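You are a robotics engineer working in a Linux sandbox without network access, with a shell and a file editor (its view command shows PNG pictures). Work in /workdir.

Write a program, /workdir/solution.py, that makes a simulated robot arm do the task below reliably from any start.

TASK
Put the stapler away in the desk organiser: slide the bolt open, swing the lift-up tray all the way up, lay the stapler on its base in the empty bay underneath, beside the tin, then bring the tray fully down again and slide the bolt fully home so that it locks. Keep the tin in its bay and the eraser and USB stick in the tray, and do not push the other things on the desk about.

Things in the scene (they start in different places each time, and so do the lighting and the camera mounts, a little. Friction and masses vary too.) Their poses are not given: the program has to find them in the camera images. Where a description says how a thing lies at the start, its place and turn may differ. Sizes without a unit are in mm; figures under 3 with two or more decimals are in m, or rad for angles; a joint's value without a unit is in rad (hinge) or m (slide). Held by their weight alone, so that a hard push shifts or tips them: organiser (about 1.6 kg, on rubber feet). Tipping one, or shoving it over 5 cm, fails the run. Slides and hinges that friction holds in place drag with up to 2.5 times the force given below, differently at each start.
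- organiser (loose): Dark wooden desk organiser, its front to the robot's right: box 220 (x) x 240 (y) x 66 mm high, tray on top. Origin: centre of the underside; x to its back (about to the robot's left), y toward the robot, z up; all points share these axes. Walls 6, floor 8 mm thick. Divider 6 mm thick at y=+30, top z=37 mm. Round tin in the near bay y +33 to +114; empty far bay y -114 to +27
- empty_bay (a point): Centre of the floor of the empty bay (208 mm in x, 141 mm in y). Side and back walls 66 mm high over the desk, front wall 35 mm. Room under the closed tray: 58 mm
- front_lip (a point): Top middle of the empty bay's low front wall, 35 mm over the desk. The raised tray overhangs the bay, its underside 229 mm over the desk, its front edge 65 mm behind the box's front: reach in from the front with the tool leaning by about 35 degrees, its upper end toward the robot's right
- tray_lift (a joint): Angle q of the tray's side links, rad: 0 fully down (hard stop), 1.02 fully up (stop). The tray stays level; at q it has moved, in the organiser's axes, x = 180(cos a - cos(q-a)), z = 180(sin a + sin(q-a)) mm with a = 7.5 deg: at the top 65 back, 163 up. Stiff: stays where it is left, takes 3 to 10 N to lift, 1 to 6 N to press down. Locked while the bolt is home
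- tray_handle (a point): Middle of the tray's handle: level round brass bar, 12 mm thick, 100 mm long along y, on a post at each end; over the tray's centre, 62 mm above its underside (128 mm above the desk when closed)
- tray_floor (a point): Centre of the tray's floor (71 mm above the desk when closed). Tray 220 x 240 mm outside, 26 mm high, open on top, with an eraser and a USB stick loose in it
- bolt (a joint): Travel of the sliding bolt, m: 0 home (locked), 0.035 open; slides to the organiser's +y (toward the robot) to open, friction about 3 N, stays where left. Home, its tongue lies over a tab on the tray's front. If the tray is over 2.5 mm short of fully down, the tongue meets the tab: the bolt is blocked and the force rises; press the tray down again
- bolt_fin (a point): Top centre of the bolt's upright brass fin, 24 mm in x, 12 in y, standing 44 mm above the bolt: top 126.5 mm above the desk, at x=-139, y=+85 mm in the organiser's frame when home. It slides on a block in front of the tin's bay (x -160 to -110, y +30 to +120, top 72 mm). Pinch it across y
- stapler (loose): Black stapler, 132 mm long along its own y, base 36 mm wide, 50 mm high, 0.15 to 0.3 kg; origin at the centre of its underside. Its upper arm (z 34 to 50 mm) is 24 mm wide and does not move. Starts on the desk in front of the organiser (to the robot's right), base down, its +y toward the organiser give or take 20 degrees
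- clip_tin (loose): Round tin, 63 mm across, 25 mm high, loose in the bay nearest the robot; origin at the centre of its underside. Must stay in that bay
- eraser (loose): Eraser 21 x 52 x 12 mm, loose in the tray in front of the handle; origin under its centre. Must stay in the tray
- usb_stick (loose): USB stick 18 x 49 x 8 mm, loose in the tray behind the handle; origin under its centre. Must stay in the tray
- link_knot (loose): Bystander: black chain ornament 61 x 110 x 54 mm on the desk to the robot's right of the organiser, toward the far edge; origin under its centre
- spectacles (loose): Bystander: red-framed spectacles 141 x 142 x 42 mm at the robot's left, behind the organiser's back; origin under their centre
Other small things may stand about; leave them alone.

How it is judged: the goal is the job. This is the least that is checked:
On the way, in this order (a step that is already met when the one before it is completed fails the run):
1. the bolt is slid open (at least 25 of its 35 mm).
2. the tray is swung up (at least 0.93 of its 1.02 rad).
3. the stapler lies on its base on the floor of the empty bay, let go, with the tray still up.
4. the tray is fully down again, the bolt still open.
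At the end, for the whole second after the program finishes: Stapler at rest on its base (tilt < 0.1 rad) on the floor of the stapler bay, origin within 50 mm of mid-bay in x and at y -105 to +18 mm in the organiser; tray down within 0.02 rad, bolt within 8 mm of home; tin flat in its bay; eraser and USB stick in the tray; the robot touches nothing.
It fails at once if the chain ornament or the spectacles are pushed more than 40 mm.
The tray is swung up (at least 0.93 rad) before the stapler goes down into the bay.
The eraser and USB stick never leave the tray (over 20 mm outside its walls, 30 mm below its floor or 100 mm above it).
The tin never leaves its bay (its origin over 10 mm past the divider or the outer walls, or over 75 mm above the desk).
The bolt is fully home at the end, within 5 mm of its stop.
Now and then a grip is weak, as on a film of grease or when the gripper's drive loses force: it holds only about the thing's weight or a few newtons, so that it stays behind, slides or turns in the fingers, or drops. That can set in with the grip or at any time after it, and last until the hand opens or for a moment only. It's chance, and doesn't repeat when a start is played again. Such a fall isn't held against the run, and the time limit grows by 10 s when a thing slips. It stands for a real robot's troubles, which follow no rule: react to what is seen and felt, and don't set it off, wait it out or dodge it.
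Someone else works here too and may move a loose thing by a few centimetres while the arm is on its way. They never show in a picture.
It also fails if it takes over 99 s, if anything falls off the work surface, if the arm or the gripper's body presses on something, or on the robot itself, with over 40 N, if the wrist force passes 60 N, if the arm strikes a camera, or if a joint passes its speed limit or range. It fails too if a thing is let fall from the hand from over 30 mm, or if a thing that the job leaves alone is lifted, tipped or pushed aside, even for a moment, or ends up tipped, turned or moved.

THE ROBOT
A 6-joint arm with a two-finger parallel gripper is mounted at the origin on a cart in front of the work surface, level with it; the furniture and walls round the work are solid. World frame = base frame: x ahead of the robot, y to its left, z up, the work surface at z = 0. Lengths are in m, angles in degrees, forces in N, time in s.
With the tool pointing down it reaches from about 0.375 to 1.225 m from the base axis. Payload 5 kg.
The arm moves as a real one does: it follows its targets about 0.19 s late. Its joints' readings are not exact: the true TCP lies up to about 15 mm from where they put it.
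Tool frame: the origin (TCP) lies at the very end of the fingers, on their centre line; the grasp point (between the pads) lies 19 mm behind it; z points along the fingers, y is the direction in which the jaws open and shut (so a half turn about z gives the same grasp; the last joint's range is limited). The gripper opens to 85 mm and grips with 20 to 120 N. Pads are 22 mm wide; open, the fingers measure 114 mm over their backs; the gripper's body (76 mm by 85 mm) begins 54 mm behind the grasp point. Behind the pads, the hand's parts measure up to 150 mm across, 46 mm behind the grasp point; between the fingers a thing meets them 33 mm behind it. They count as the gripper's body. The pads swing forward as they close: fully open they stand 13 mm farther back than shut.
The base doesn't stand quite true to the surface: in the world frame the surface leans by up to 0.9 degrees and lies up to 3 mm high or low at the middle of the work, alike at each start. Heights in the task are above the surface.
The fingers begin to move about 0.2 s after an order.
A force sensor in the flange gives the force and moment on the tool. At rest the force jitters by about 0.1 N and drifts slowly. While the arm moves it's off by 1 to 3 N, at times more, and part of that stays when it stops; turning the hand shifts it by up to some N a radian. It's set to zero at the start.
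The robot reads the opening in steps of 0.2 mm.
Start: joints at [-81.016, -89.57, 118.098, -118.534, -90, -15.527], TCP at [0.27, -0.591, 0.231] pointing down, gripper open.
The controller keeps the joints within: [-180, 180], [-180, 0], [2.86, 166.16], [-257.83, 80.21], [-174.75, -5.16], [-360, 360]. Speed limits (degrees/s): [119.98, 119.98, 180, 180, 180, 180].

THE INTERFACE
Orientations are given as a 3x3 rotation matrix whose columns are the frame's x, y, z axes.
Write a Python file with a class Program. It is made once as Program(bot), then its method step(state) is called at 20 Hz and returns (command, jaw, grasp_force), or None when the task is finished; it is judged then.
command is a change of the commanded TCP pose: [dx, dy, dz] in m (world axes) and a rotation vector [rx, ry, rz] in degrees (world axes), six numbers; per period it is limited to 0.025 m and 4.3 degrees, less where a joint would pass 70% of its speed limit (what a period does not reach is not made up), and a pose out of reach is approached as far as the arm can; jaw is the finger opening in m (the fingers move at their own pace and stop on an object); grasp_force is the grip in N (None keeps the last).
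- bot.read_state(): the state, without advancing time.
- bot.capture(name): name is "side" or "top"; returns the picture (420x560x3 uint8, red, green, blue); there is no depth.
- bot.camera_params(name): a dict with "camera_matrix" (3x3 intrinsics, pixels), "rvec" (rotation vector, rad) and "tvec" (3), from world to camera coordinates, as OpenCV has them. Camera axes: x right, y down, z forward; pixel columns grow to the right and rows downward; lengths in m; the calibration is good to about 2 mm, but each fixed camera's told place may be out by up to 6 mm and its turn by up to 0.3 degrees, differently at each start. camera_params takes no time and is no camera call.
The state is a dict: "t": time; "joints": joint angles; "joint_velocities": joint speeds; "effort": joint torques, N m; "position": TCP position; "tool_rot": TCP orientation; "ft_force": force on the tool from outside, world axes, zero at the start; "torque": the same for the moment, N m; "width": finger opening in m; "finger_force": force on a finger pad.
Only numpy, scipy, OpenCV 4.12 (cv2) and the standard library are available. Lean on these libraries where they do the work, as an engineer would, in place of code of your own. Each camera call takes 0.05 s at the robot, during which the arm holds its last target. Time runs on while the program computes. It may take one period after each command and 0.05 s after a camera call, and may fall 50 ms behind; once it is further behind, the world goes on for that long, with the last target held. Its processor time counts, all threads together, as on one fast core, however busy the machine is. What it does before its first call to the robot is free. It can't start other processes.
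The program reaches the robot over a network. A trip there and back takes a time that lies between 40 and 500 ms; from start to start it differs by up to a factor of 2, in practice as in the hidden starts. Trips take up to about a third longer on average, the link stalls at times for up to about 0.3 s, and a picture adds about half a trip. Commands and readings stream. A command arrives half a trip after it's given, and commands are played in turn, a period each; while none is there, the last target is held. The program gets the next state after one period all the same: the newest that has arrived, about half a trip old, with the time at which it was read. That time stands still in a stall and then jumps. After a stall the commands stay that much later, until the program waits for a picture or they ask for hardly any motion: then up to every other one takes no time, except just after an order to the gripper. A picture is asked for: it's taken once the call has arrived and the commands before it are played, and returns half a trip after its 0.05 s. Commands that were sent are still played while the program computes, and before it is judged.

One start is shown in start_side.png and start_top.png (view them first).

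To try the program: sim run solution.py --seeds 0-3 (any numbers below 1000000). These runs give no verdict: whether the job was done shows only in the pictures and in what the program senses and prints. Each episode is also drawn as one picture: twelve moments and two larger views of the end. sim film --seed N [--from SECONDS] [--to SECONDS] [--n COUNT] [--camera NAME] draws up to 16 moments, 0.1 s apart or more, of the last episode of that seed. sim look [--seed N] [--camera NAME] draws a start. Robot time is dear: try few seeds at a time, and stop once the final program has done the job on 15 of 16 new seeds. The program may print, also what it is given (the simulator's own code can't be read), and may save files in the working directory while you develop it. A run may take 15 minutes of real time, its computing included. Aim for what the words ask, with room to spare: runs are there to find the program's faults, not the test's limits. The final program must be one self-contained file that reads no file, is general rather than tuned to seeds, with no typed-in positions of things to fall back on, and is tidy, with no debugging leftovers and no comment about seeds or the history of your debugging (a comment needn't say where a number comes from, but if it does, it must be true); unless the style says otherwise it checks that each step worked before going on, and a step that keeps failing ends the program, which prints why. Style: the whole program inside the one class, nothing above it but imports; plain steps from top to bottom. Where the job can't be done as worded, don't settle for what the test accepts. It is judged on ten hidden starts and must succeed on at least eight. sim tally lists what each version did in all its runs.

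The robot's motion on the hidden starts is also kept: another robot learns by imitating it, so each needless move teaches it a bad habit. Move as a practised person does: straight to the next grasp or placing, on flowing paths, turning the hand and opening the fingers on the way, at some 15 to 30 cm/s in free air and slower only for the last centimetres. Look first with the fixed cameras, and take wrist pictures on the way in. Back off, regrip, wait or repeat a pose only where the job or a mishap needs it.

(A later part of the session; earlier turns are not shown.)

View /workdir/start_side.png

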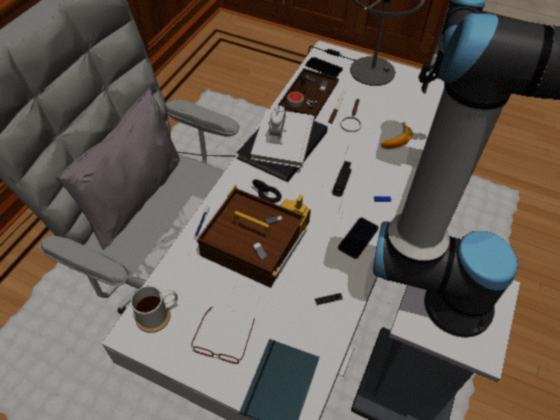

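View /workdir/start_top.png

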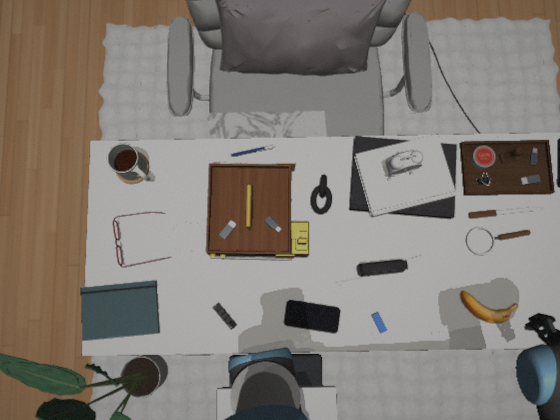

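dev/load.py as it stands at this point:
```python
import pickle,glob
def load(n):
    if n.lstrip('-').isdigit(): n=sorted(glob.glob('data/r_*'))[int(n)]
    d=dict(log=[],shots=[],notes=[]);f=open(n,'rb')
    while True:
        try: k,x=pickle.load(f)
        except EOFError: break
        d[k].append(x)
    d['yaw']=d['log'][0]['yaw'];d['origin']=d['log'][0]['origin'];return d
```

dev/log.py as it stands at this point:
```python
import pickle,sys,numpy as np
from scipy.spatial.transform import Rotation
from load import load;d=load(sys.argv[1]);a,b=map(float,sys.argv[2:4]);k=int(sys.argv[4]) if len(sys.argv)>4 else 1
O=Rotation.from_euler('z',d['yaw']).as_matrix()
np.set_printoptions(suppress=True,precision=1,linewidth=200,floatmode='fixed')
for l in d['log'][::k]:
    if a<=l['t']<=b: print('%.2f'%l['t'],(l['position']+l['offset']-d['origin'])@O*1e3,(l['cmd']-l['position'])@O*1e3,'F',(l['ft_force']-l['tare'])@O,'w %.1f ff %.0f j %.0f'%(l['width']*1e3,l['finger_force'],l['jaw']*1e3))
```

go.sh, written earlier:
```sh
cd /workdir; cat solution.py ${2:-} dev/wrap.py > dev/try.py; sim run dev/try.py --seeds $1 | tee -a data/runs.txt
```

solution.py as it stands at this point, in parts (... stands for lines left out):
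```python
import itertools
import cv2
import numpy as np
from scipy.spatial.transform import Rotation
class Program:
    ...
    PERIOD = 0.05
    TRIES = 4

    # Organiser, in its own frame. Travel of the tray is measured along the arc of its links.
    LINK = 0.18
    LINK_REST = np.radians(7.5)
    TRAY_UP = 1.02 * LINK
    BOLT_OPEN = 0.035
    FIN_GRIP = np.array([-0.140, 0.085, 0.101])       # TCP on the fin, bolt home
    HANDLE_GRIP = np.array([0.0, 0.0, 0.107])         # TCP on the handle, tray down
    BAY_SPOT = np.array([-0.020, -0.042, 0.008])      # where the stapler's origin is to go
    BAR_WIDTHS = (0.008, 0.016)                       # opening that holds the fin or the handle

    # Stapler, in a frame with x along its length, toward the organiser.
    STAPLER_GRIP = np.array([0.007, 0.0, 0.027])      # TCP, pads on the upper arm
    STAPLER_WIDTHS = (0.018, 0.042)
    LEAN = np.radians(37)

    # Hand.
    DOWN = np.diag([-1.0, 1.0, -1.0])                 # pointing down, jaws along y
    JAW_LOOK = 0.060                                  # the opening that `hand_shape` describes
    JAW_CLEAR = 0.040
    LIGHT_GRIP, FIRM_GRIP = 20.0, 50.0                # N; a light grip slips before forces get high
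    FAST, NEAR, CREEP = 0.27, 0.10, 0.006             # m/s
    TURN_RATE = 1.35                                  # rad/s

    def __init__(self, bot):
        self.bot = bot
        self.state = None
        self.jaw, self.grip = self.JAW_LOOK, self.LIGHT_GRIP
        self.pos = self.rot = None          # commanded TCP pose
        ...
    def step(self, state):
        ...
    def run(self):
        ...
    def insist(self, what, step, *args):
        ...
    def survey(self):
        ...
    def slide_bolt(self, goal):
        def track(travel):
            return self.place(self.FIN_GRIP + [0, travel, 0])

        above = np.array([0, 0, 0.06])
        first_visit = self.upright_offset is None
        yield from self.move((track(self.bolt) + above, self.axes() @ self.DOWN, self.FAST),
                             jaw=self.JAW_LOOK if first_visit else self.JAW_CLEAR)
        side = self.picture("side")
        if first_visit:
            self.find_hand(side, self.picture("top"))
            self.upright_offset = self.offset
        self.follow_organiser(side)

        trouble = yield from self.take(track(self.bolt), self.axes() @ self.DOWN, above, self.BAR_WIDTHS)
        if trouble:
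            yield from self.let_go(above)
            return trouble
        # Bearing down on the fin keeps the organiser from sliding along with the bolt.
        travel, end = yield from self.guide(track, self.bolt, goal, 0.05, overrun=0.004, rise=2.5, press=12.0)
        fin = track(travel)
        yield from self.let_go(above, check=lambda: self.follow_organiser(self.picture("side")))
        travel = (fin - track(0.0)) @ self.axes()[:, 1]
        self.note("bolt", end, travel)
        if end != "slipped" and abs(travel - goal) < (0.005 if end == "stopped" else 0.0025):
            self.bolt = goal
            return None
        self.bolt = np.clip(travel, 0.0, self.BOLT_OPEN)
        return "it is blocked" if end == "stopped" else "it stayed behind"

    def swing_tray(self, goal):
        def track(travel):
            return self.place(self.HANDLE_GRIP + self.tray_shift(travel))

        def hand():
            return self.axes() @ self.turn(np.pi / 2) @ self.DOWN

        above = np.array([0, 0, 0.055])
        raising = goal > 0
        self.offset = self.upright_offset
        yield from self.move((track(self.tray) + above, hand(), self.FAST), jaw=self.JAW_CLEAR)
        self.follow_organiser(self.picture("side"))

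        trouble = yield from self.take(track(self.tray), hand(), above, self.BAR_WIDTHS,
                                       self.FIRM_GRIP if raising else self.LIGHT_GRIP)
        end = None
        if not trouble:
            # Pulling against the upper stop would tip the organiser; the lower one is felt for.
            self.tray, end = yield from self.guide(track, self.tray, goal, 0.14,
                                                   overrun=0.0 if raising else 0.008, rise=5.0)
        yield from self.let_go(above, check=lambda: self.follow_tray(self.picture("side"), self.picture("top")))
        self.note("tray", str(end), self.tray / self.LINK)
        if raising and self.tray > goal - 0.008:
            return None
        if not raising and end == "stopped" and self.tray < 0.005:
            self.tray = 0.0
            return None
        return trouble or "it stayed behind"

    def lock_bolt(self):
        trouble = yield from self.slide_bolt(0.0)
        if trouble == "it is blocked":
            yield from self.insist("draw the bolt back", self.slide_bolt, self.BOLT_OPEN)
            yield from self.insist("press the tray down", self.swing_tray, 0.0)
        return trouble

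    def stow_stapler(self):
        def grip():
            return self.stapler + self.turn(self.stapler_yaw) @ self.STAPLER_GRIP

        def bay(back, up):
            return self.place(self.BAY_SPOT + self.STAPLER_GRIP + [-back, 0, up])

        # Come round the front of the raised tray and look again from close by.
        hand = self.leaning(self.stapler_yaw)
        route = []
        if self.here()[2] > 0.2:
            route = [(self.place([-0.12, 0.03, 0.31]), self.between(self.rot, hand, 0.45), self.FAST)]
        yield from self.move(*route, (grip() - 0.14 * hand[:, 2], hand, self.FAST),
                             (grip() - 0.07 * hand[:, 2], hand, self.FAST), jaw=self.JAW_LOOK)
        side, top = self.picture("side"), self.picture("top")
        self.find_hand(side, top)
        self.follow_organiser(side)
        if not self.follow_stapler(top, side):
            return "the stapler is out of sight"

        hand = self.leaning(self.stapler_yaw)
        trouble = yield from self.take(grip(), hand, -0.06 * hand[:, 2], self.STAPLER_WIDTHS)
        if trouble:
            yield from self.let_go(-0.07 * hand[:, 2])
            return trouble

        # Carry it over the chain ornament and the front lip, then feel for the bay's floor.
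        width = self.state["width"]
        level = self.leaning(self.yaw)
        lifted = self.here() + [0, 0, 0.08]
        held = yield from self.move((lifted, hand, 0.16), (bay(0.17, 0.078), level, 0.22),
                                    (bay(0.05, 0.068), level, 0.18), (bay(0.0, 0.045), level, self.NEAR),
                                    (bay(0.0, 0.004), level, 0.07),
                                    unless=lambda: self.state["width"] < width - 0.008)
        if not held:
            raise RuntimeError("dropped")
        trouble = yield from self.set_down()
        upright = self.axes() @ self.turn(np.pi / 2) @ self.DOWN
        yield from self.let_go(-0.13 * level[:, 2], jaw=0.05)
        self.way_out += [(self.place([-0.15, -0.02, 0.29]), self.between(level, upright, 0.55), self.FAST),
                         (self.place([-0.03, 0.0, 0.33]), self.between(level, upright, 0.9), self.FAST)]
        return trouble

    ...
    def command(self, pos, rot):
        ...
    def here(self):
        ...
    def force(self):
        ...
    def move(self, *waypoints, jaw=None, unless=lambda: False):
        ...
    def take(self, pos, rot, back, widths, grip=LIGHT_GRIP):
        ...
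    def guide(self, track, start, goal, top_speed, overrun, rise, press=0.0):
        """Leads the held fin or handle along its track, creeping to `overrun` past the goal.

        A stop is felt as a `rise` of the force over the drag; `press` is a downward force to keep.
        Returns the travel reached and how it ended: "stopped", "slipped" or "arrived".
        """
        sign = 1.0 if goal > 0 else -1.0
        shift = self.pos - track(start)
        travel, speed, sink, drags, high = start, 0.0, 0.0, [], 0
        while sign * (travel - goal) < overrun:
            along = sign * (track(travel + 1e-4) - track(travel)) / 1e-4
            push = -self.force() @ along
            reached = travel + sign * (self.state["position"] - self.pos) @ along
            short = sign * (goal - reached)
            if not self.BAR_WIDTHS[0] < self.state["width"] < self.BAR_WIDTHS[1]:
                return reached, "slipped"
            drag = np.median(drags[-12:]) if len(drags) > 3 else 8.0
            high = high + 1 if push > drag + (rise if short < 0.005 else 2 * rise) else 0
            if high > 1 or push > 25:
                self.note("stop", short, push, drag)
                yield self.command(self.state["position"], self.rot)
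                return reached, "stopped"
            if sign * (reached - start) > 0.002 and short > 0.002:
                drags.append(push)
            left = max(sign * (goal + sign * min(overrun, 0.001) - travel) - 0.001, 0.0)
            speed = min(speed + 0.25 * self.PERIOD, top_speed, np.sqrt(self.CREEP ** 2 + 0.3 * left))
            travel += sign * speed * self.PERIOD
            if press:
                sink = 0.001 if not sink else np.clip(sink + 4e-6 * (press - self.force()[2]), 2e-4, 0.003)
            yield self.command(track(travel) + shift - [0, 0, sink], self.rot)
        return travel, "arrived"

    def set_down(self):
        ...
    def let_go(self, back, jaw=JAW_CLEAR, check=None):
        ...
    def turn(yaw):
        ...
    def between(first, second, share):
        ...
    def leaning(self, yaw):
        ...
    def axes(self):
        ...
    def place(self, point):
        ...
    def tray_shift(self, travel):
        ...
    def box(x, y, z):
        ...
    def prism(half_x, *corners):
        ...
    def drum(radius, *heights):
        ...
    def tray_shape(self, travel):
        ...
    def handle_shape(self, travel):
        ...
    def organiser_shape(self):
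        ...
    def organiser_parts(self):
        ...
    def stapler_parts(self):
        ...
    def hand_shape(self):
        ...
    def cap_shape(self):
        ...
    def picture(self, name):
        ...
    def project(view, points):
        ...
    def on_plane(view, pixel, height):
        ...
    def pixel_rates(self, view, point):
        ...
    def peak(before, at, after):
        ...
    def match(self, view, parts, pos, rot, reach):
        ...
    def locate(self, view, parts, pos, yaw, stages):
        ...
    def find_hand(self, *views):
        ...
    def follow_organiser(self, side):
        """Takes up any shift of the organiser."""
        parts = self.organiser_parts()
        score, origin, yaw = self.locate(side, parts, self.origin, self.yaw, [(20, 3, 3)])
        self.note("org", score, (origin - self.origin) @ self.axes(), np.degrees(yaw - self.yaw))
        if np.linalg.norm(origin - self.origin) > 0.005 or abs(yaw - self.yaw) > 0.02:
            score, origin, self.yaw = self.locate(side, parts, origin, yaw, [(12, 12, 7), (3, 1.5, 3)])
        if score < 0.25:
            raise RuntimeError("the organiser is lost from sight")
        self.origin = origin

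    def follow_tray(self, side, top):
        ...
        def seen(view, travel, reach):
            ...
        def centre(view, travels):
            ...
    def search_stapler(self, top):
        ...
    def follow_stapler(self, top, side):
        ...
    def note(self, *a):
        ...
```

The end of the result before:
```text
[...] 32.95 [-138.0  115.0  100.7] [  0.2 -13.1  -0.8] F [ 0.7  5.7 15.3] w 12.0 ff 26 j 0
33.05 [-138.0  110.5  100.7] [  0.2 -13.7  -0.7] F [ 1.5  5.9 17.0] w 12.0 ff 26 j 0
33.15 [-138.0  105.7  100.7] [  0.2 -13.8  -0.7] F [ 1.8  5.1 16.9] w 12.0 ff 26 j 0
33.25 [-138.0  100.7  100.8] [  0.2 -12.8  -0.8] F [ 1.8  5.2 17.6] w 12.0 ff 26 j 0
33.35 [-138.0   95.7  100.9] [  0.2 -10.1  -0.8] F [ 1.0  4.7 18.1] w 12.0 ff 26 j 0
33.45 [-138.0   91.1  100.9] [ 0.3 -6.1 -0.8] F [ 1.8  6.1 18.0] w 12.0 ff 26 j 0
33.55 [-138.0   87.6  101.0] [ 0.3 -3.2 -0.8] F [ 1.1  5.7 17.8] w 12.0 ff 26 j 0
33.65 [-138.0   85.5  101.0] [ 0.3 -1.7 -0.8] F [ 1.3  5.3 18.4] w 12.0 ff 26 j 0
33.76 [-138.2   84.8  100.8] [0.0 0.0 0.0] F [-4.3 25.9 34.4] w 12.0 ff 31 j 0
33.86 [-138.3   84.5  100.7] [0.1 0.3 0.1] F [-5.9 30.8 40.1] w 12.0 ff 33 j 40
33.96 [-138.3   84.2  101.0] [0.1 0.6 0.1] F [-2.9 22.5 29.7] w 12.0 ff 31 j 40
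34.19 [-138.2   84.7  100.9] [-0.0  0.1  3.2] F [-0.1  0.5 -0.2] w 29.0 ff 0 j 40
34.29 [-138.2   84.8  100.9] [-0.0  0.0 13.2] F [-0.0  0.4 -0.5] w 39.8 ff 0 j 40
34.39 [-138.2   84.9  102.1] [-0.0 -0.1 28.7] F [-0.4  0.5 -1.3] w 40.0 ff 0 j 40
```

```bash
cd /workdir; python3 - <<'E'
s=open('solution.py').read()
def sub(a,b,new):
    global s
    i=s.index(a);j=s.index(b,i);s=s[:i]+new+s[j:]
def rep(a,b):
    global s
    assert a in s,a
    s=s.replace(a,b)
sub("        trouble = yield from self.take(track(self.tray)","    def lock_bolt",'''        trouble = yield from self.take(track(self.tray), hand(), above, self.BAR_WIDTHS,
                                       self.FIRM_GRIP if raising else self.LIGHT_GRIP)
        if not trouble:
            # Pulling against the upper stop would tip the organiser; the lower one is felt for.
            self.tray, end = yield from self.guide(track, self.tray, goal, 0.15,
                                                   overrun=0.0 if raising else 0.008, rise=5.0)
            at_goal = end != "slipped" and abs(self.tray - goal) < 0.008
            if not at_goal or not raising and end != "stopped":
                trouble = "it is blocked" if end == "stopped" else "it slipped in the fingers"
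        yield from self.let_go(above)
        if not trouble:
            self.tray = goal
            return None

        # The wrist hides the tray from above: stand aside to see where it was left.
        aside = self.place([-0.2, 0.08, self.here()[2] + 0.06])
        yield from self.move((aside, self.rot, self.FAST))
        self.follow_tray(self.picture("side"), self.picture("top"))
        return None if raising and self.tray > self.TRAY_HIGH else trouble

''')
rep("    BOLT_OPEN =","    TRAY_HIGH = 0.975 * LINK                           # seen this high, it counts as up\n    BOLT_OPEN =")
rep('''        self.follow_organiser(side)
        if not self.follow_stapler''','''        self.follow_tray(side, top)
        if self.tray < self.TRAY_HIGH:
            self.way_out = [(self.place([-0.17, 0.03, 0.31]), self.rot, self.FAST)]
            yield from self.insist("raise the tray", self.swing_tray, self.TRAY_UP)
            return "the tray was not fully up"
        if not self.follow_stapler''')
rep("left = max(sign * (goal + sign * min(overrun, 0.001) - travel) - 0.001, 0.0)","left = max(sign * (goal - travel) - min(overrun, 0.003), 0.0)")
rep("sink = 0.001 if not sink else np.clip(sink + 4e-6 * (press - self.force()[2]), 2e-4, 0.003)","sink = np.clip(sink + 5e-6 * (press - self.force()[2]), -0.001, 0.003)")
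rep("travel, speed, sink, drags, high = start, 0.0, 0.0, [], 0","travel, speed, drags, high = start, 0.0, [], 0\n        sink = press / self.STIFFNESS")
rep("    TURN_RATE =","    STIFFNESS = 15000.0                               # N/m, arm and fingers against a solid thing\n    TURN_RATE =")
rep("press=12.0","press=10.0")
rep("            raise RuntimeError(\"the organiser is lost from sight\")\n        self.origin = origin","            raise RuntimeError(\"the organiser is lost from sight\")\n        if self.tray == 0 or np.linalg.norm(origin - self.origin) > 0.003:   # a raised tray hides much\n            self.origin = origin")
rep("(bay(0.0, 0.004), level, 0.07)","(bay(0.0, 0.006), level, 0.07)")
open('solution.py','w').write(s)
E
cat > dev/exp2.py <<'E'

B0=Program
class Program(B0):
    def stow_stapler(s):
        try:
            r=yield from super().stow_stapler()
        except RuntimeError as e:
            s.way_out=[(s.place([-.3,0,.18]),s.rot,.25)];s.jaw=.06
            yield from s.move();s.picture('top');s.picture('side');raise
        if not r and s.PEEK:
            w=s.way_out;s.way_out=w[:1]
            yield from s.move((s.place([-.25,0,.17]),s.rot,.25));s.picture('top');s.picture('side');s.way_out=w[1:]
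        return r
    PEEK=True
E
cat > dev/brief.sh <<'E'
grep -vE " (cap|hand) (side|top)| org 0\.[4-9][0-9]* \[-?0\.00[01][0-9]?, -?0\.00[01][0-9]?,|drawn|printed" | sed 's/(forces smoothed.*limit)//'
E
bash dev/go.sh 1-6 dev/exp2.py | bash dev/brief.sh
```

```text
seed 1: ran (39.23 s, 0.06 s of it while the program computed)
  peaks : {'wrist_N': 32.39, 'joint_speed': 0.34}
    data/r_221961875.pkl
    0.35 survey 0.7029 0.539 [0.6336, 0.0389, 0.0] 99.6
    0.35 stapler 0.9159 [0.4905, -0.21, 0.0] 93.5
    3.31 offset [-0.0091, 0.0061, -0.0061]
    4.96 take 0.0117 23.4 [0.3, 5.9, 4.8]
    6.86 stop -0.001 9.5 3.5
    7.28 bolt stopped 0.0352
    10.97 take 0.0104 48.6 [-2.0, 0.1, 1.8]
    16.38 offset [-0.0069, 0.0126, -0.0035]
    16.38 tray seen 0.1836 0.1836 [0.403, 0.5196] [[-0.4153, 0.7024], [-0.3625, -0.9721]]
    16.38 org 0.5189 [0.0035, -0.0011, 0.0] -0.0953
    16.38 follow 0.7838 [0.0003, -0.0006, 0.0] 0.1836 0.6808 [0.0002, 0.0012, 0.0]
    18.19 take 0.0237 24.0 [-0.5, 0.8, 4.1]
    22.09 floor -0.0012 [-0.1, -0.4, 5.3]
    26.81 org 0.4421 [0.0036, -0.0017, 0.0] -0.611
    28.41 take 0.0113 22.4 [-9.1, 2.2, 4.4]
    31.21 stop 0.0001 7.7 0.9131
    33.67 org 0.5107 [0.0033, 0.0008, 0.0] -0.3322
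    35.32 take 0.0117 23.5 [0.6, 3.6, 3.1]
    36.72 stop 0.0008 15.0 4.4
    37.12 bolt stopped 0.001
    Done: the stapler is put away and the organiser is locked.
seed 2: ran (39.84 s, 0.05 s of it while the program computed)
  peaks : {'wrist_N': 33.3, 'joint_speed': 0.36}; upsets: ['stapler was moved 19 mm at 15.5 s']
    data/r_221961684.pkl
    0.28 survey 0.6744 0.6952 [0.5813, 0.1344, 0.0] 81.1
    0.28 stapler 0.8851 [0.5148, -0.2642, 0.0] 80.7
    3.41 offset [-0.0002, 0.0007, -0.0022]
    4.96 take 0.012 23.3 [-1.1, 6.1, 5.7]
    6.86 stop -0.001 8.1 2.9
    7.22 bolt stopped 0.0354
    10.83 take 0.0106 48.6 [0.2655, 0.4784, 0.8453]
    16.56 offset [0.0027, 0.005, -0.0034]
    16.56 tray seen 0.1836 0.1836 [0.5284, 0.5404] [[-0.717, 0.7331], [-0.9748, -0.9395]]
    16.56 org 0.7457 [0.0037, -0.001, -0.0] -0.1569
    16.56 follow 0.8807 [0.0166, -0.0093, 0.0] -0.0845 0.7884 [0.0025, 0.0025, 0.0]
    18.36 take 0.0237 23.9 [0.3, 0.3, 3.6]
    22.96 floor 0.0035 [-1.4, -0.7, 4.2]
    27.56 org 0.6092 [-0.0002, -0.0, 0.0] 0.0339
    29.06 take 0.0113 22.3 [-8.4, 3.0, 5.8]
    31.86 stop -0.0003 7.2 0.5602
    34.27 org 0.6869 [0.0034, 0.001, 0.0] -0.2385
    35.88 take 0.012 23.8 [-0.5, 2.2, 2.9]
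    37.38 stop -0.0003 11.1 3.4
    37.77 bolt stopped -0.0001
    Done: the stapler is put away and the organiser is locked.
seed 3: ran (38.51 s)
  peaks : {'wrist_N': 34.48, 'joint_speed': 0.34}; upsets: ['stapler was moved 25 mm at 1.7 s']
    data/r_221962052.pkl
    0.28 survey 0.7733 0.6664 [0.5737, 0.0874, 0.0] 91.8
    0.28 stapler 0.9322 [0.5166, -0.1731, 0.0] 79.9
    3.20 offset [-0.0053, -0.0037, 0.0003]
    4.80 take 0.012 23.3 [-0.3, 4.6, 4.0]
    6.65 stop -0.0008 9.0 3.7
    7.01 bolt stopped 0.0362
    10.62 take 0.0106 48.6 [2.2, 0.8, 1.9]
    15.88 offset [-0.0037, 0.0003, 0.0023]
    15.88 tray seen 0.1836 0.1836 [0.4494, 0.5702] [[-0.5436, -0.0552], [-0.0496, -0.7357]]
    15.88 follow 0.8704 [-0.013, 0.0209, 0.0] -0.2489 0.3286 [0.0013, -0.0008, 0.0]
    17.78 take 0.0237 23.8 [0.7, 0.7, 3.3]
    21.83 floor 0.0031 [-0.5, -0.4, 5.5]
    26.42 org 0.3778 [0.0017, -0.0011, 0.0] -0.2627
    27.97 take 0.0113 22.0 [-4.0, 0.7, 1.8]
    30.77 stop -0.0004 8.6 1.5
    34.77 take 0.012 23.8 [-0.4, 2.8, 2.8]
    36.08 stop 0.001 12.1 3.5
    36.43 bolt stopped 0.0011
    Done: the stapler is put away and the organiser is locked.
seed 4: ran (38.49 s)
  peaks : {'wrist_N': 34.58, 'joint_speed': 0.34}
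    data/r_221961958.pkl
    0.28 survey 0.7858 0.7286 [0.5561, -0.0069, 0.0] 80.6
    0.28 stapler 0.8631 [0.5192, -0.3187, 0.0] 97.0
    2.85 offset [-0.0094, 0.0028, 0.0001]
    4.45 take 0.012 24.1 [0.3, 0.9, 1.7]
    6.05 stop 0.0016 9.2 4.3
    6.55 bolt stopped 0.0326
    10.17 take 0.0106 48.6 [-2.2, 0.9, 1.2]
    15.58 offset [-0.0094, 0.01, 0.0003]
    15.58 tray seen 0.1836 0.1836 [0.4306, 0.567] [[-0.2, -0.0], [0.5, -1.3]]
    15.58 org 0.5608 [0.0009, -0.0023, 0.0] -0.228
    15.58 follow 0.8341 [0.0, -0.0002, 0.0] 0.0391 0.6576 [0.0024, 0.0023, 0.0]
    17.28 take 0.0237 23.9 [0.7, 0.1, 2.7]
    21.58 floor 0.0045 [-1.5, 0.8, 4.5]
    26.16 org 0.447 [0.0017, -0.0022, 0.0] -0.311
    27.66 take 0.0113 22.1 [-4.8, 1.4, 1.8]
    30.46 stop -0.0004 7.2 0.3551
    32.88 org 0.6995 [0.0014, 0.0, 0.0] 0.0185
    34.48 take 0.012 24.4 [1.3, 0.7, 1.5]
    36.02 stop -0.0004 12.2 4.8
    36.42 bolt stopped -0.0014
    Done: the stapler is put away and the organiser is locked.
seed 5: ran (39.09 s)
  peaks : {'wrist_N': 34.18, 'joint_speed': 0.34}
    data/r_222115321.pkl
    0.29 survey 0.7978 0.5733 [0.598, 0.0319, 0.0] 85.2
    0.29 stapler 0.801 [0.4853, -0.2951, 0.0] 57.2
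    3.07 offset [-0.0069, 0.0007, 0.0005]
    4.67 take 0.012 24.0 [0.2, 6.4, 6.7]
    6.62 stop -0.001 9.9 5.1
    7.01 bolt stopped 0.0352
    10.62 take 0.0106 48.6 [-0.7364, 0.1965, 0.7721]
    16.15 offset [-0.0047, 0.008, 0.0027]
    16.15 tray seen 0.1836 0.1836 [0.394, 0.5815] [[-0.124, -0.3186], [0.3221, -0.8421]]
    16.15 org 0.5123 [0.0005, -0.0029, 0.0] -0.0181
    16.15 follow 0.7458 [0.0004, 0.0003, 0.0] 0.4102 0.6549 [0.0023, 0.0011, -0.0]
    17.85 take 0.0237 23.7 [0.3, 0.2, 2.5]
    22.15 floor 0.0031 [-1.8, -0.4, 4.3]
    26.73 org 0.4566 [0.0014, -0.0028, 0.0] -0.0315
    28.28 take 0.0113 21.9 [-8.2, 1.3, 2.1]
    31.08 stop -0.0002 6.4 0.6976
    33.50 org 0.5757 [0.002, 0.0029, 0.0] -0.1286
    35.10 take 0.012 24.0 [-0.0, 3.1, 2.2]
    36.65 stop -0.0004 13.4 5.5
    37.02 bolt stopped -0.0002
    Done: the stapler is put away and the organiser is locked.
seed 6: ran (39.79 s, 0.06 s of it while the program computed)
  peaks : {'wrist_N': 36.61, 'joint_speed': 0.33}
    data/r_222115424.pkl
    0.38 survey 0.7978 0.6663 [0.5435, 0.0614, 0.0] 87.4
    0.38 stapler 0.892 [0.4402, -0.2071, 0.0] 93.2
    3.25 offset [-0.0059, -0.0017, 0.0023]
    3.25 org 0.6671 [-0.0001, -0.0, 0.0] -0.1179
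    4.90 take 0.012 23.7 [0.1, 6.8, 6.6]
    6.85 stop -0.0011 10.0 4.9
    7.27 bolt stopped 0.0366
    9.38 org 0.5361 [0.0003, -0.0, 0.0] -0.2047
    10.98 take 0.0106 48.6 [-0.6, 1.0, 1.3]
    16.41 offset [-0.0027, 0.0032, 0.0005]
    16.41 tray seen 0.1836 0.1836 [0.5048, 0.5492] [[-0.7091, 0.1873], [-0.5337, -0.3127]]
    16.41 org 0.6737 [0.0023, -0.0021, -0.0] -0.1663
    16.41 follow 0.8769 [0.0001, -0.0004, 0.0] 0.0279 0.6469 [-0.001, 0.0012, 0.0]
    18.27 take 0.0237 25.0 [0.2, 0.1, 2.4]
    22.51 floor 0.0027 [-1.2, -1.4, 5.4]
    28.95 take 0.0113 21.9 [-8.3, 2.6, 4.5]
    31.80 stop -0.0003 8.6 1.5
    34.27 org 0.6554 [0.0016, 0.0021, 0.0] -0.1671
    35.92 take 0.012 23.9 [-0.0, 4.5, 4.6]
    37.27 stop 0.001 14.4 5.4
    37.68 bolt stopped 0.0015
    Done: the stapler is put away and the organiser is locked.
6 run
```

```bash
cd /workdir; cat > dev/off.py <<'E'
import sys;sys.path.insert(0,'dev');sys.path.insert(0,'.')
from load import *
import numpy as np,cv2,solution
class Bot:
    def capture(s,n): return s.d['img']
    def read_state(s): return s.d['state']
    def camera_params(s,n): return s.d['p']
def setup(d):
    b=Bot();b.d=d;P=solution.Program(b);P.trim=d['trim'];P.origin=d['origin'];P.yaw=d['yaw'];P.tray=d['tray'];P.offset=d['offset'];P.stapler=d['stapler'];P.stapler_yaw=d['syaw']
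    return P,P.picture(d['name'])
def crop(P,v,d,p,h,k,gain=1):
    o=P.project(v,p).round().astype(int)-h
    im=cv2.getRectSubPix(d['img'],(2*h,2*h),tuple(o+h-.5))
    return cv2.convertScaleAbs(cv2.resize(np.ascontiguousarray(im[...,::-1]),None,fx=k,fy=k,interpolation=cv2.INTER_CUBIC),alpha=gain),o
def draw(P,v,S,p,R,img,k,o,col=(0,255,0)):
    for s in S:
        u=(P.project(v,s@R.T+p)-o+.5)*k-.5
        cv2.polylines(img,[cv2.convexHull(u.round().astype(np.int32))],True,col,1)
E
cat > dev/bay.py <<'E'
from off import *
np.set_printoptions(precision=1,suppress=True)
B=[]
for i in range(-6,0):
    D=load(str(i));sh=D['shots'];o0=D['origin']
    tops=[d for d in sh if d['name']=='top' and d['tray']>0]
    d=tops[0];P,v=setup(d);P.origin=o0
    def sft(v,parts): s,u=P.match(v,parts,o0,P.axes(),5);return round(float(s),2),((P.on_plane(v,u,0)-o0)@P.axes()*1e3)[:2]
    print('top: handle',*sft(v,[('brass',P.handle_shape(P.tray))+([],)]),'tray',*sft(v,[('dark',P.tray_shape(P.tray),[])]),'block',*sft(v,[('brass',[P.box((-159,-110),(31,119),(69,72))],[])]))
    P0,v0=setup(sh[0]);P.tray=0;print('   at start: handle',*sft(v0,[('brass',P.handle_shape(0))+([],)]),'block',*sft(v0,[('brass',[P.box((-159,-110),(31,119),(69,72))],[])]))
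    for d in tops[:2]:
        P,v=setup(d);im,o=crop(P,v,d,P.place([-.08,-.02,.03]),48,4,1.4)
        if d is tops[1]:
            im2=im.copy();draw(P,v,P.stapler_parts()[0][1],P.place(P.BAY_SPOT),P.axes(),im2,4,o);B.append(im);im=im2
        B.append(im)
cv2.imwrite('pics/t.png',cv2.resize(np.vstack([np.hstack(B[i:i+6]) for i in (0,6,12)]),None,fx=.8,fy=.8))
E
python3 dev/bay.py
```

View /workdir/pics/t.png

```text
top: handle 0.71 [ 1.2 -2.5] tray 0.54 [ 0.1 -0.2] block 0.32 [6.7 2.8]
   at start: handle 0.77 [ 1.2 -1.1] block 0.41 [2.3 2.6]
top: handle 0.65 [0.8 1.1] tray 0.47 [ 0.7 -0.1] block 0.48 [7.8 0.4]
   at start: handle 0.69 [-0.7 -1. ] block 0.47 [2.5 2.1]
top: handle 0.82 [-1.8 -4.5] tray 0.51 [-2.9 -0.5] block 0.56 [4.6 0.6]
   at start: handle 0.87 [ 0.3 -0.9] block 0.58 [ 2.  -0.1]
top: handle 0.74 [-0. -1.] tray 0.55 [-1.1 -1.5] block 0.55 [ 1.9 -0.4]
   at start: handle 0.74 [1.1 0.8] block 0.55 [-1.4  0.7]
top: handle 0.88 [-0.7  0.5] tray 0.55 [-1.9 -1. ] block 0.6 [4.  0.1]
   at start: handle 0.92 [-0.3  0.1] block 0.61 [0.5 0.8]
top: handle 0.83 [2.1 1.2] tray 0.55 [ 0.9 -0.9] block 0.61 [ 3.8 -1.8]
   at start: handle 0.86 [ 0.6 -0.9] block 0.65 [0.  0.8]
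```

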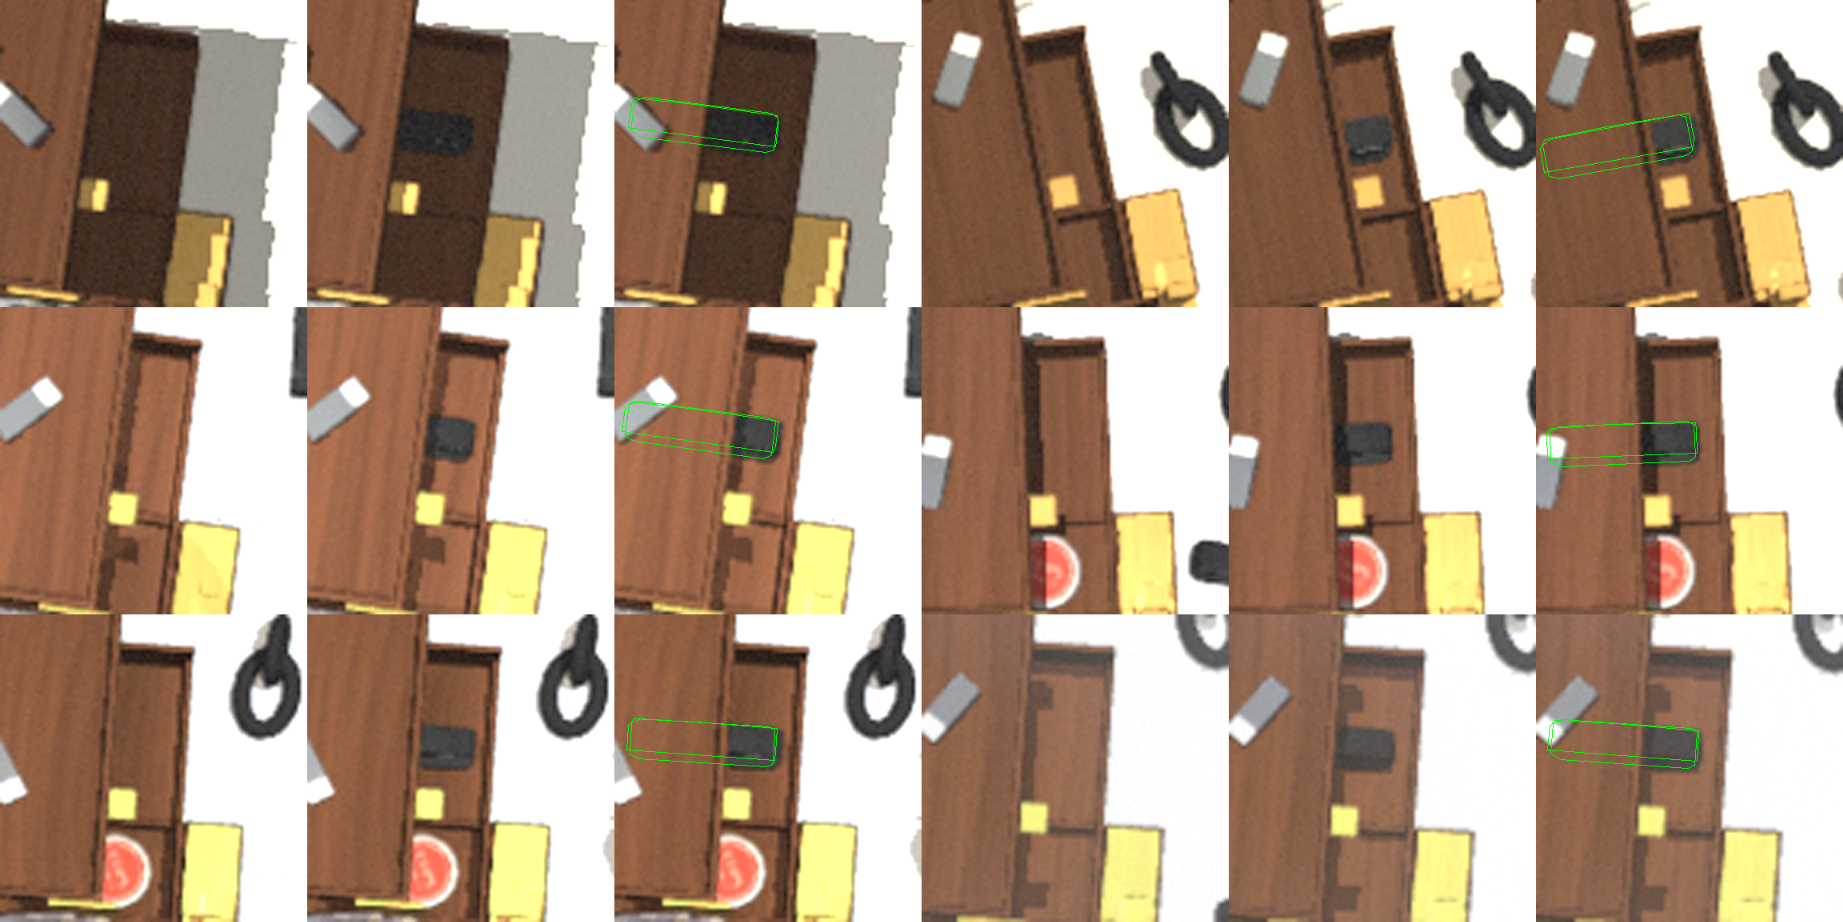

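```bash
cd /workdir; cat > dev/peaks.py <<'E'
from load import *
import sys,numpy as np
from scipy.spatial.transform import Rotation
np.set_printoptions(precision=0,suppress=True)
for n in sys.argv[1:]:
    d=load(n);O=Rotation.from_euler('z',d['yaw']).as_matrix();L=d['log'];out=[];seg=[]
    for l in L:
        if l['finger_force']>1: seg.append(l)
        elif seg:
            F=np.array([(x['ft_force']-x['tare'])@O for x in seg]);k=np.linalg.norm(F,axis=1).argmax()
            out.append('%.1f %s med%s'%(seg[k]['t'],F[k],np.median(F,0)));seg=[]
    print(' | '.join(out))
E
python3 dev/peaks.py -6 -5 -4 -3 -2 -1; python3 dev/log.py -1 35.9 37.9 1
```

```text
6.8 [ 3. -9.  3.] med[ 1. -3.  5.] | 11.6 [-4.  2. -8.] med[-3.  3. -5.] | 23.1 [-2.  5. 18.] med[-0. -0. -1.] | 29.4 [-9.  6. 14.] med[ 2. -3.  4.] | 37.5 [-5. 19. 28.] med[-1.  3. 14.]
7.0 [  4. -10.   5.] med[ 2. -4.  5.] | 11.7 [-6.  1. -8.] med[-3.  3. -6.] | 19.5 [-10.   3.  -3.] med[-1. -0. -3.] | 28.8 [-10.   7.  15.] med[-6. -4.  4.] | 36.8 [-0. 22. 24.] med[ 2.  4. 14.]
6.2 [  3. -10.   4.] med[ 1. -4.  4.] | 10.7 [-5. -0. -8.] med[-3.  4. -6.] | 21.7 [ 1.  5. 20.] med[ 1.  0. -1.] | 30.6 [ 7. -2. 11.] med[ 5. -5.  1.] | 36.2 [-2. 24. 28.] med[ 3.  5. 15.]
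6.8 [  4. -10.   4.] med[ 1. -4.  5.] | 11.8 [-3.  4. -7.] med[-2.  3. -6.] | 22.0 [ 0.  5. 22.] med[ 0. -0. -2.] | 30.9 [ 7. -2. 12.] med[ 6. -5.  2.] | 36.2 [-0. 24. 27.] med[ 2.  4. 14.]
6.6 [  3. -11.   4.] med[ 2. -5.  4.] | 11.2 [-6. -1. -8.] med[-3.  4. -5.] | 22.3 [ 0.  6. 20.] med[ 0. -0. -1.] | 28.6 [-6.  5. 11.] med[ 1. -6.  2.] | 36.8 [-1. 24. 27.] med[ 2.  6. 15.]
4.8 [-3. 12. 11.] med[ 2. -5.  5.] | 10.9 [-17.   1.  -1.] med[-3.  3. -6.] | 22.7 [-0.  9. 31.] med[-0. -0. -2.] | 29.5 [-10.   6.  15.] med[-4. -4.  5.] | 37.4 [-1. 27. 29.] med[ 2.  5. 15.]
35.92 [-135.5  119.4  101.1] [ 0.1 -0.6 -0.8] F [-0.0  4.5  4.6] w 12.0 ff 24 j 0
35.97 [-135.5  119.4  101.1] [ 0.1 -1.9 -0.8] F [-0.2  4.8  4.7] w 12.0 ff 24 j 0
36.01 [-135.5  119.4  101.1] [ 0.1 -3.7 -0.8] F [0.2 4.6 4.7] w 12.0 ff 24 j 0
36.07 [-135.5  119.4  101.1] [ 0.1 -6.2 -0.8] F [-0.0  4.7  5.1] w 12.0 ff 24 j 0
36.12 [-135.5  119.4  101.0] [ 0.1 -8.7 -0.8] F [-0.2  4.8  5.9] w 12.0 ff 24 j 0
36.17 [-135.5  119.0  101.0] [  0.1 -10.8  -0.7] F [0.4 5.1 8.6] w 12.0 ff 24 j 0
36.22 [-135.5  118.4  100.9] [  0.1 -12.6  -0.6] F [ 1.0  5.2 11.0] w 12.0 ff 24 j 0
36.27 [-135.6  117.2  100.8] [  0.1 -14.0  -0.6] F [ 1.0  5.3 10.8] w 12.0 ff 24 j 0
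36.32 [-135.6  115.7  100.8] [  0.2 -14.9  -0.6] F [ 1.7  6.4 11.8] w 12.0 ff 24 j 0
36.37 [-135.6  113.7  100.8] [  0.2 -15.5  -0.5] F [ 1.7  5.1 12.5] w 12.0 ff 24 j 0
36.42 [-135.6  111.6  100.8] [  0.2 -15.8  -0.5] F [ 2.9  5.5 13.2] w 12.0 ff 24 j 0
36.47 [-135.6  109.2  100.8] [  0.2 -16.0  -0.5] F [ 3.5  6.1 14.0] w 12.0 ff 24 j 0
36.52 [-135.6  106.8  100.8] [  0.2 -15.7  -0.5] F [ 3.4  5.1 14.5] w 12.0 ff 25 j 0
36.57 [-135.6  104.4  100.8] [  0.2 -15.0  -0.5] F [ 3.5  5.3 14.2] w 12.0 ff 25 j 0
36.62 [-135.6  101.9  100.8] [  0.2 -13.7  -0.5] F [ 3.7  5.4 15.3] w 12.0 ff 25 j 0
36.67 [-135.6   99.4  100.9] [  0.2 -12.0  -0.5] F [ 3.2  5.4 16.0] w 12.0 ff 25 j 0
36.71 [-135.6   97.4  100.9] [  0.2 -10.3  -0.5] F [ 4.5  5.1 16.1] w 12.0 ff 25 j 0
36.77 [-135.6   94.6  100.9] [ 0.2 -7.8 -0.5] F [ 4.4  5.0 15.9] w 12.0 ff 25 j 0
36.82 [-135.6   92.5  100.9] [ 0.2 -6.0 -0.5] F [ 4.0  5.4 15.7] w 12.0 ff 25 j 0
36.87 [-135.6   90.7  101.0] [ 0.2 -4.5 -0.5] F [ 4.5  5.1 15.3] w 12.0 ff 25 j 0
36.92 [-135.6   89.2  101.0] [ 0.2 -3.3 -0.5] F [ 5.0  5.6 16.1] w 12.0 ff 25 j 0
36.97 [-135.6   88.1  101.1] [ 0.2 -2.5 -0.5] F [ 4.7  5.4 16.0] w 12.0 ff 25 j 0
37.02 [-135.6   87.4  101.1] [ 0.2 -2.1 -0.5] F [ 4.0  4.9 16.5] w 12.0 ff 25 j 0
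37.07 [-135.6   86.7  101.1] [ 0.2 -1.8 -0.5] F [ 4.3  5.4 16.3] w 12.0 ff 25 j 0
37.12 [-135.6   86.3  101.1] [ 0.2 -1.6 -0.5] F [ 3.9  5.1 15.8] w 12.0 ff 25 j 0
37.17 [-135.6   85.9  101.1] [ 0.1 -1.5 -0.4] F [ 4.4  5.6 16.0] w 12.0 ff 25 j 0
37.22 [-135.6   85.6  101.1] [ 0.2 -1.5 -0.4] F [ 2.8  9.7 17.6] w 12.0 ff 26 j 0
37.27 [-135.6   85.5  101.1] [0.0 0.0 0.0] F [ 1.8 14.4 20.8] w 12.0 ff 27 j 0
37.32 [-135.6   85.3  101.0] [0.0 0.2 0.0] F [ 0.6 18.3 23.9] w 12.0 ff 28 j 40
37.37 [-135.7   85.2  101.0] [0.1 0.3 0.1] F [-0.3 22.3 26.4] w 12.0 ff 30 j 40
37.42 [-135.7   85.0  101.0] [0.1 0.4 0.1] F [-1.1 26.7 29.2] w 12.0 ff 31 j 40
37.47 [-135.7   84.8  101.0] [0.1 0.6 0.2] F [-0.2 20.6 25.0] w 12.0 ff 30 j 40
37.73 [-135.6   85.3  101.1] [-0.0  0.1  1.0] F [-0.2  1.0 -0.1] w 25.3 ff 0 j 40
37.78 [-135.6   85.4  101.1] [-0.0  0.1  3.3] F [-0.5  1.0 -0.2] w 34.0 ff 0 j 40
37.83 [-135.6   85.4  101.1] [-0.0  0.0  7.3] F [-0.4  0.7 -0.3] w 39.6 ff 0 j 40
37.88 [-135.6   85.4  101.1] [-0.0  0.0 13.3] F [-0.4  0.7  0.1] w 40.0 ff 0 j 40
```

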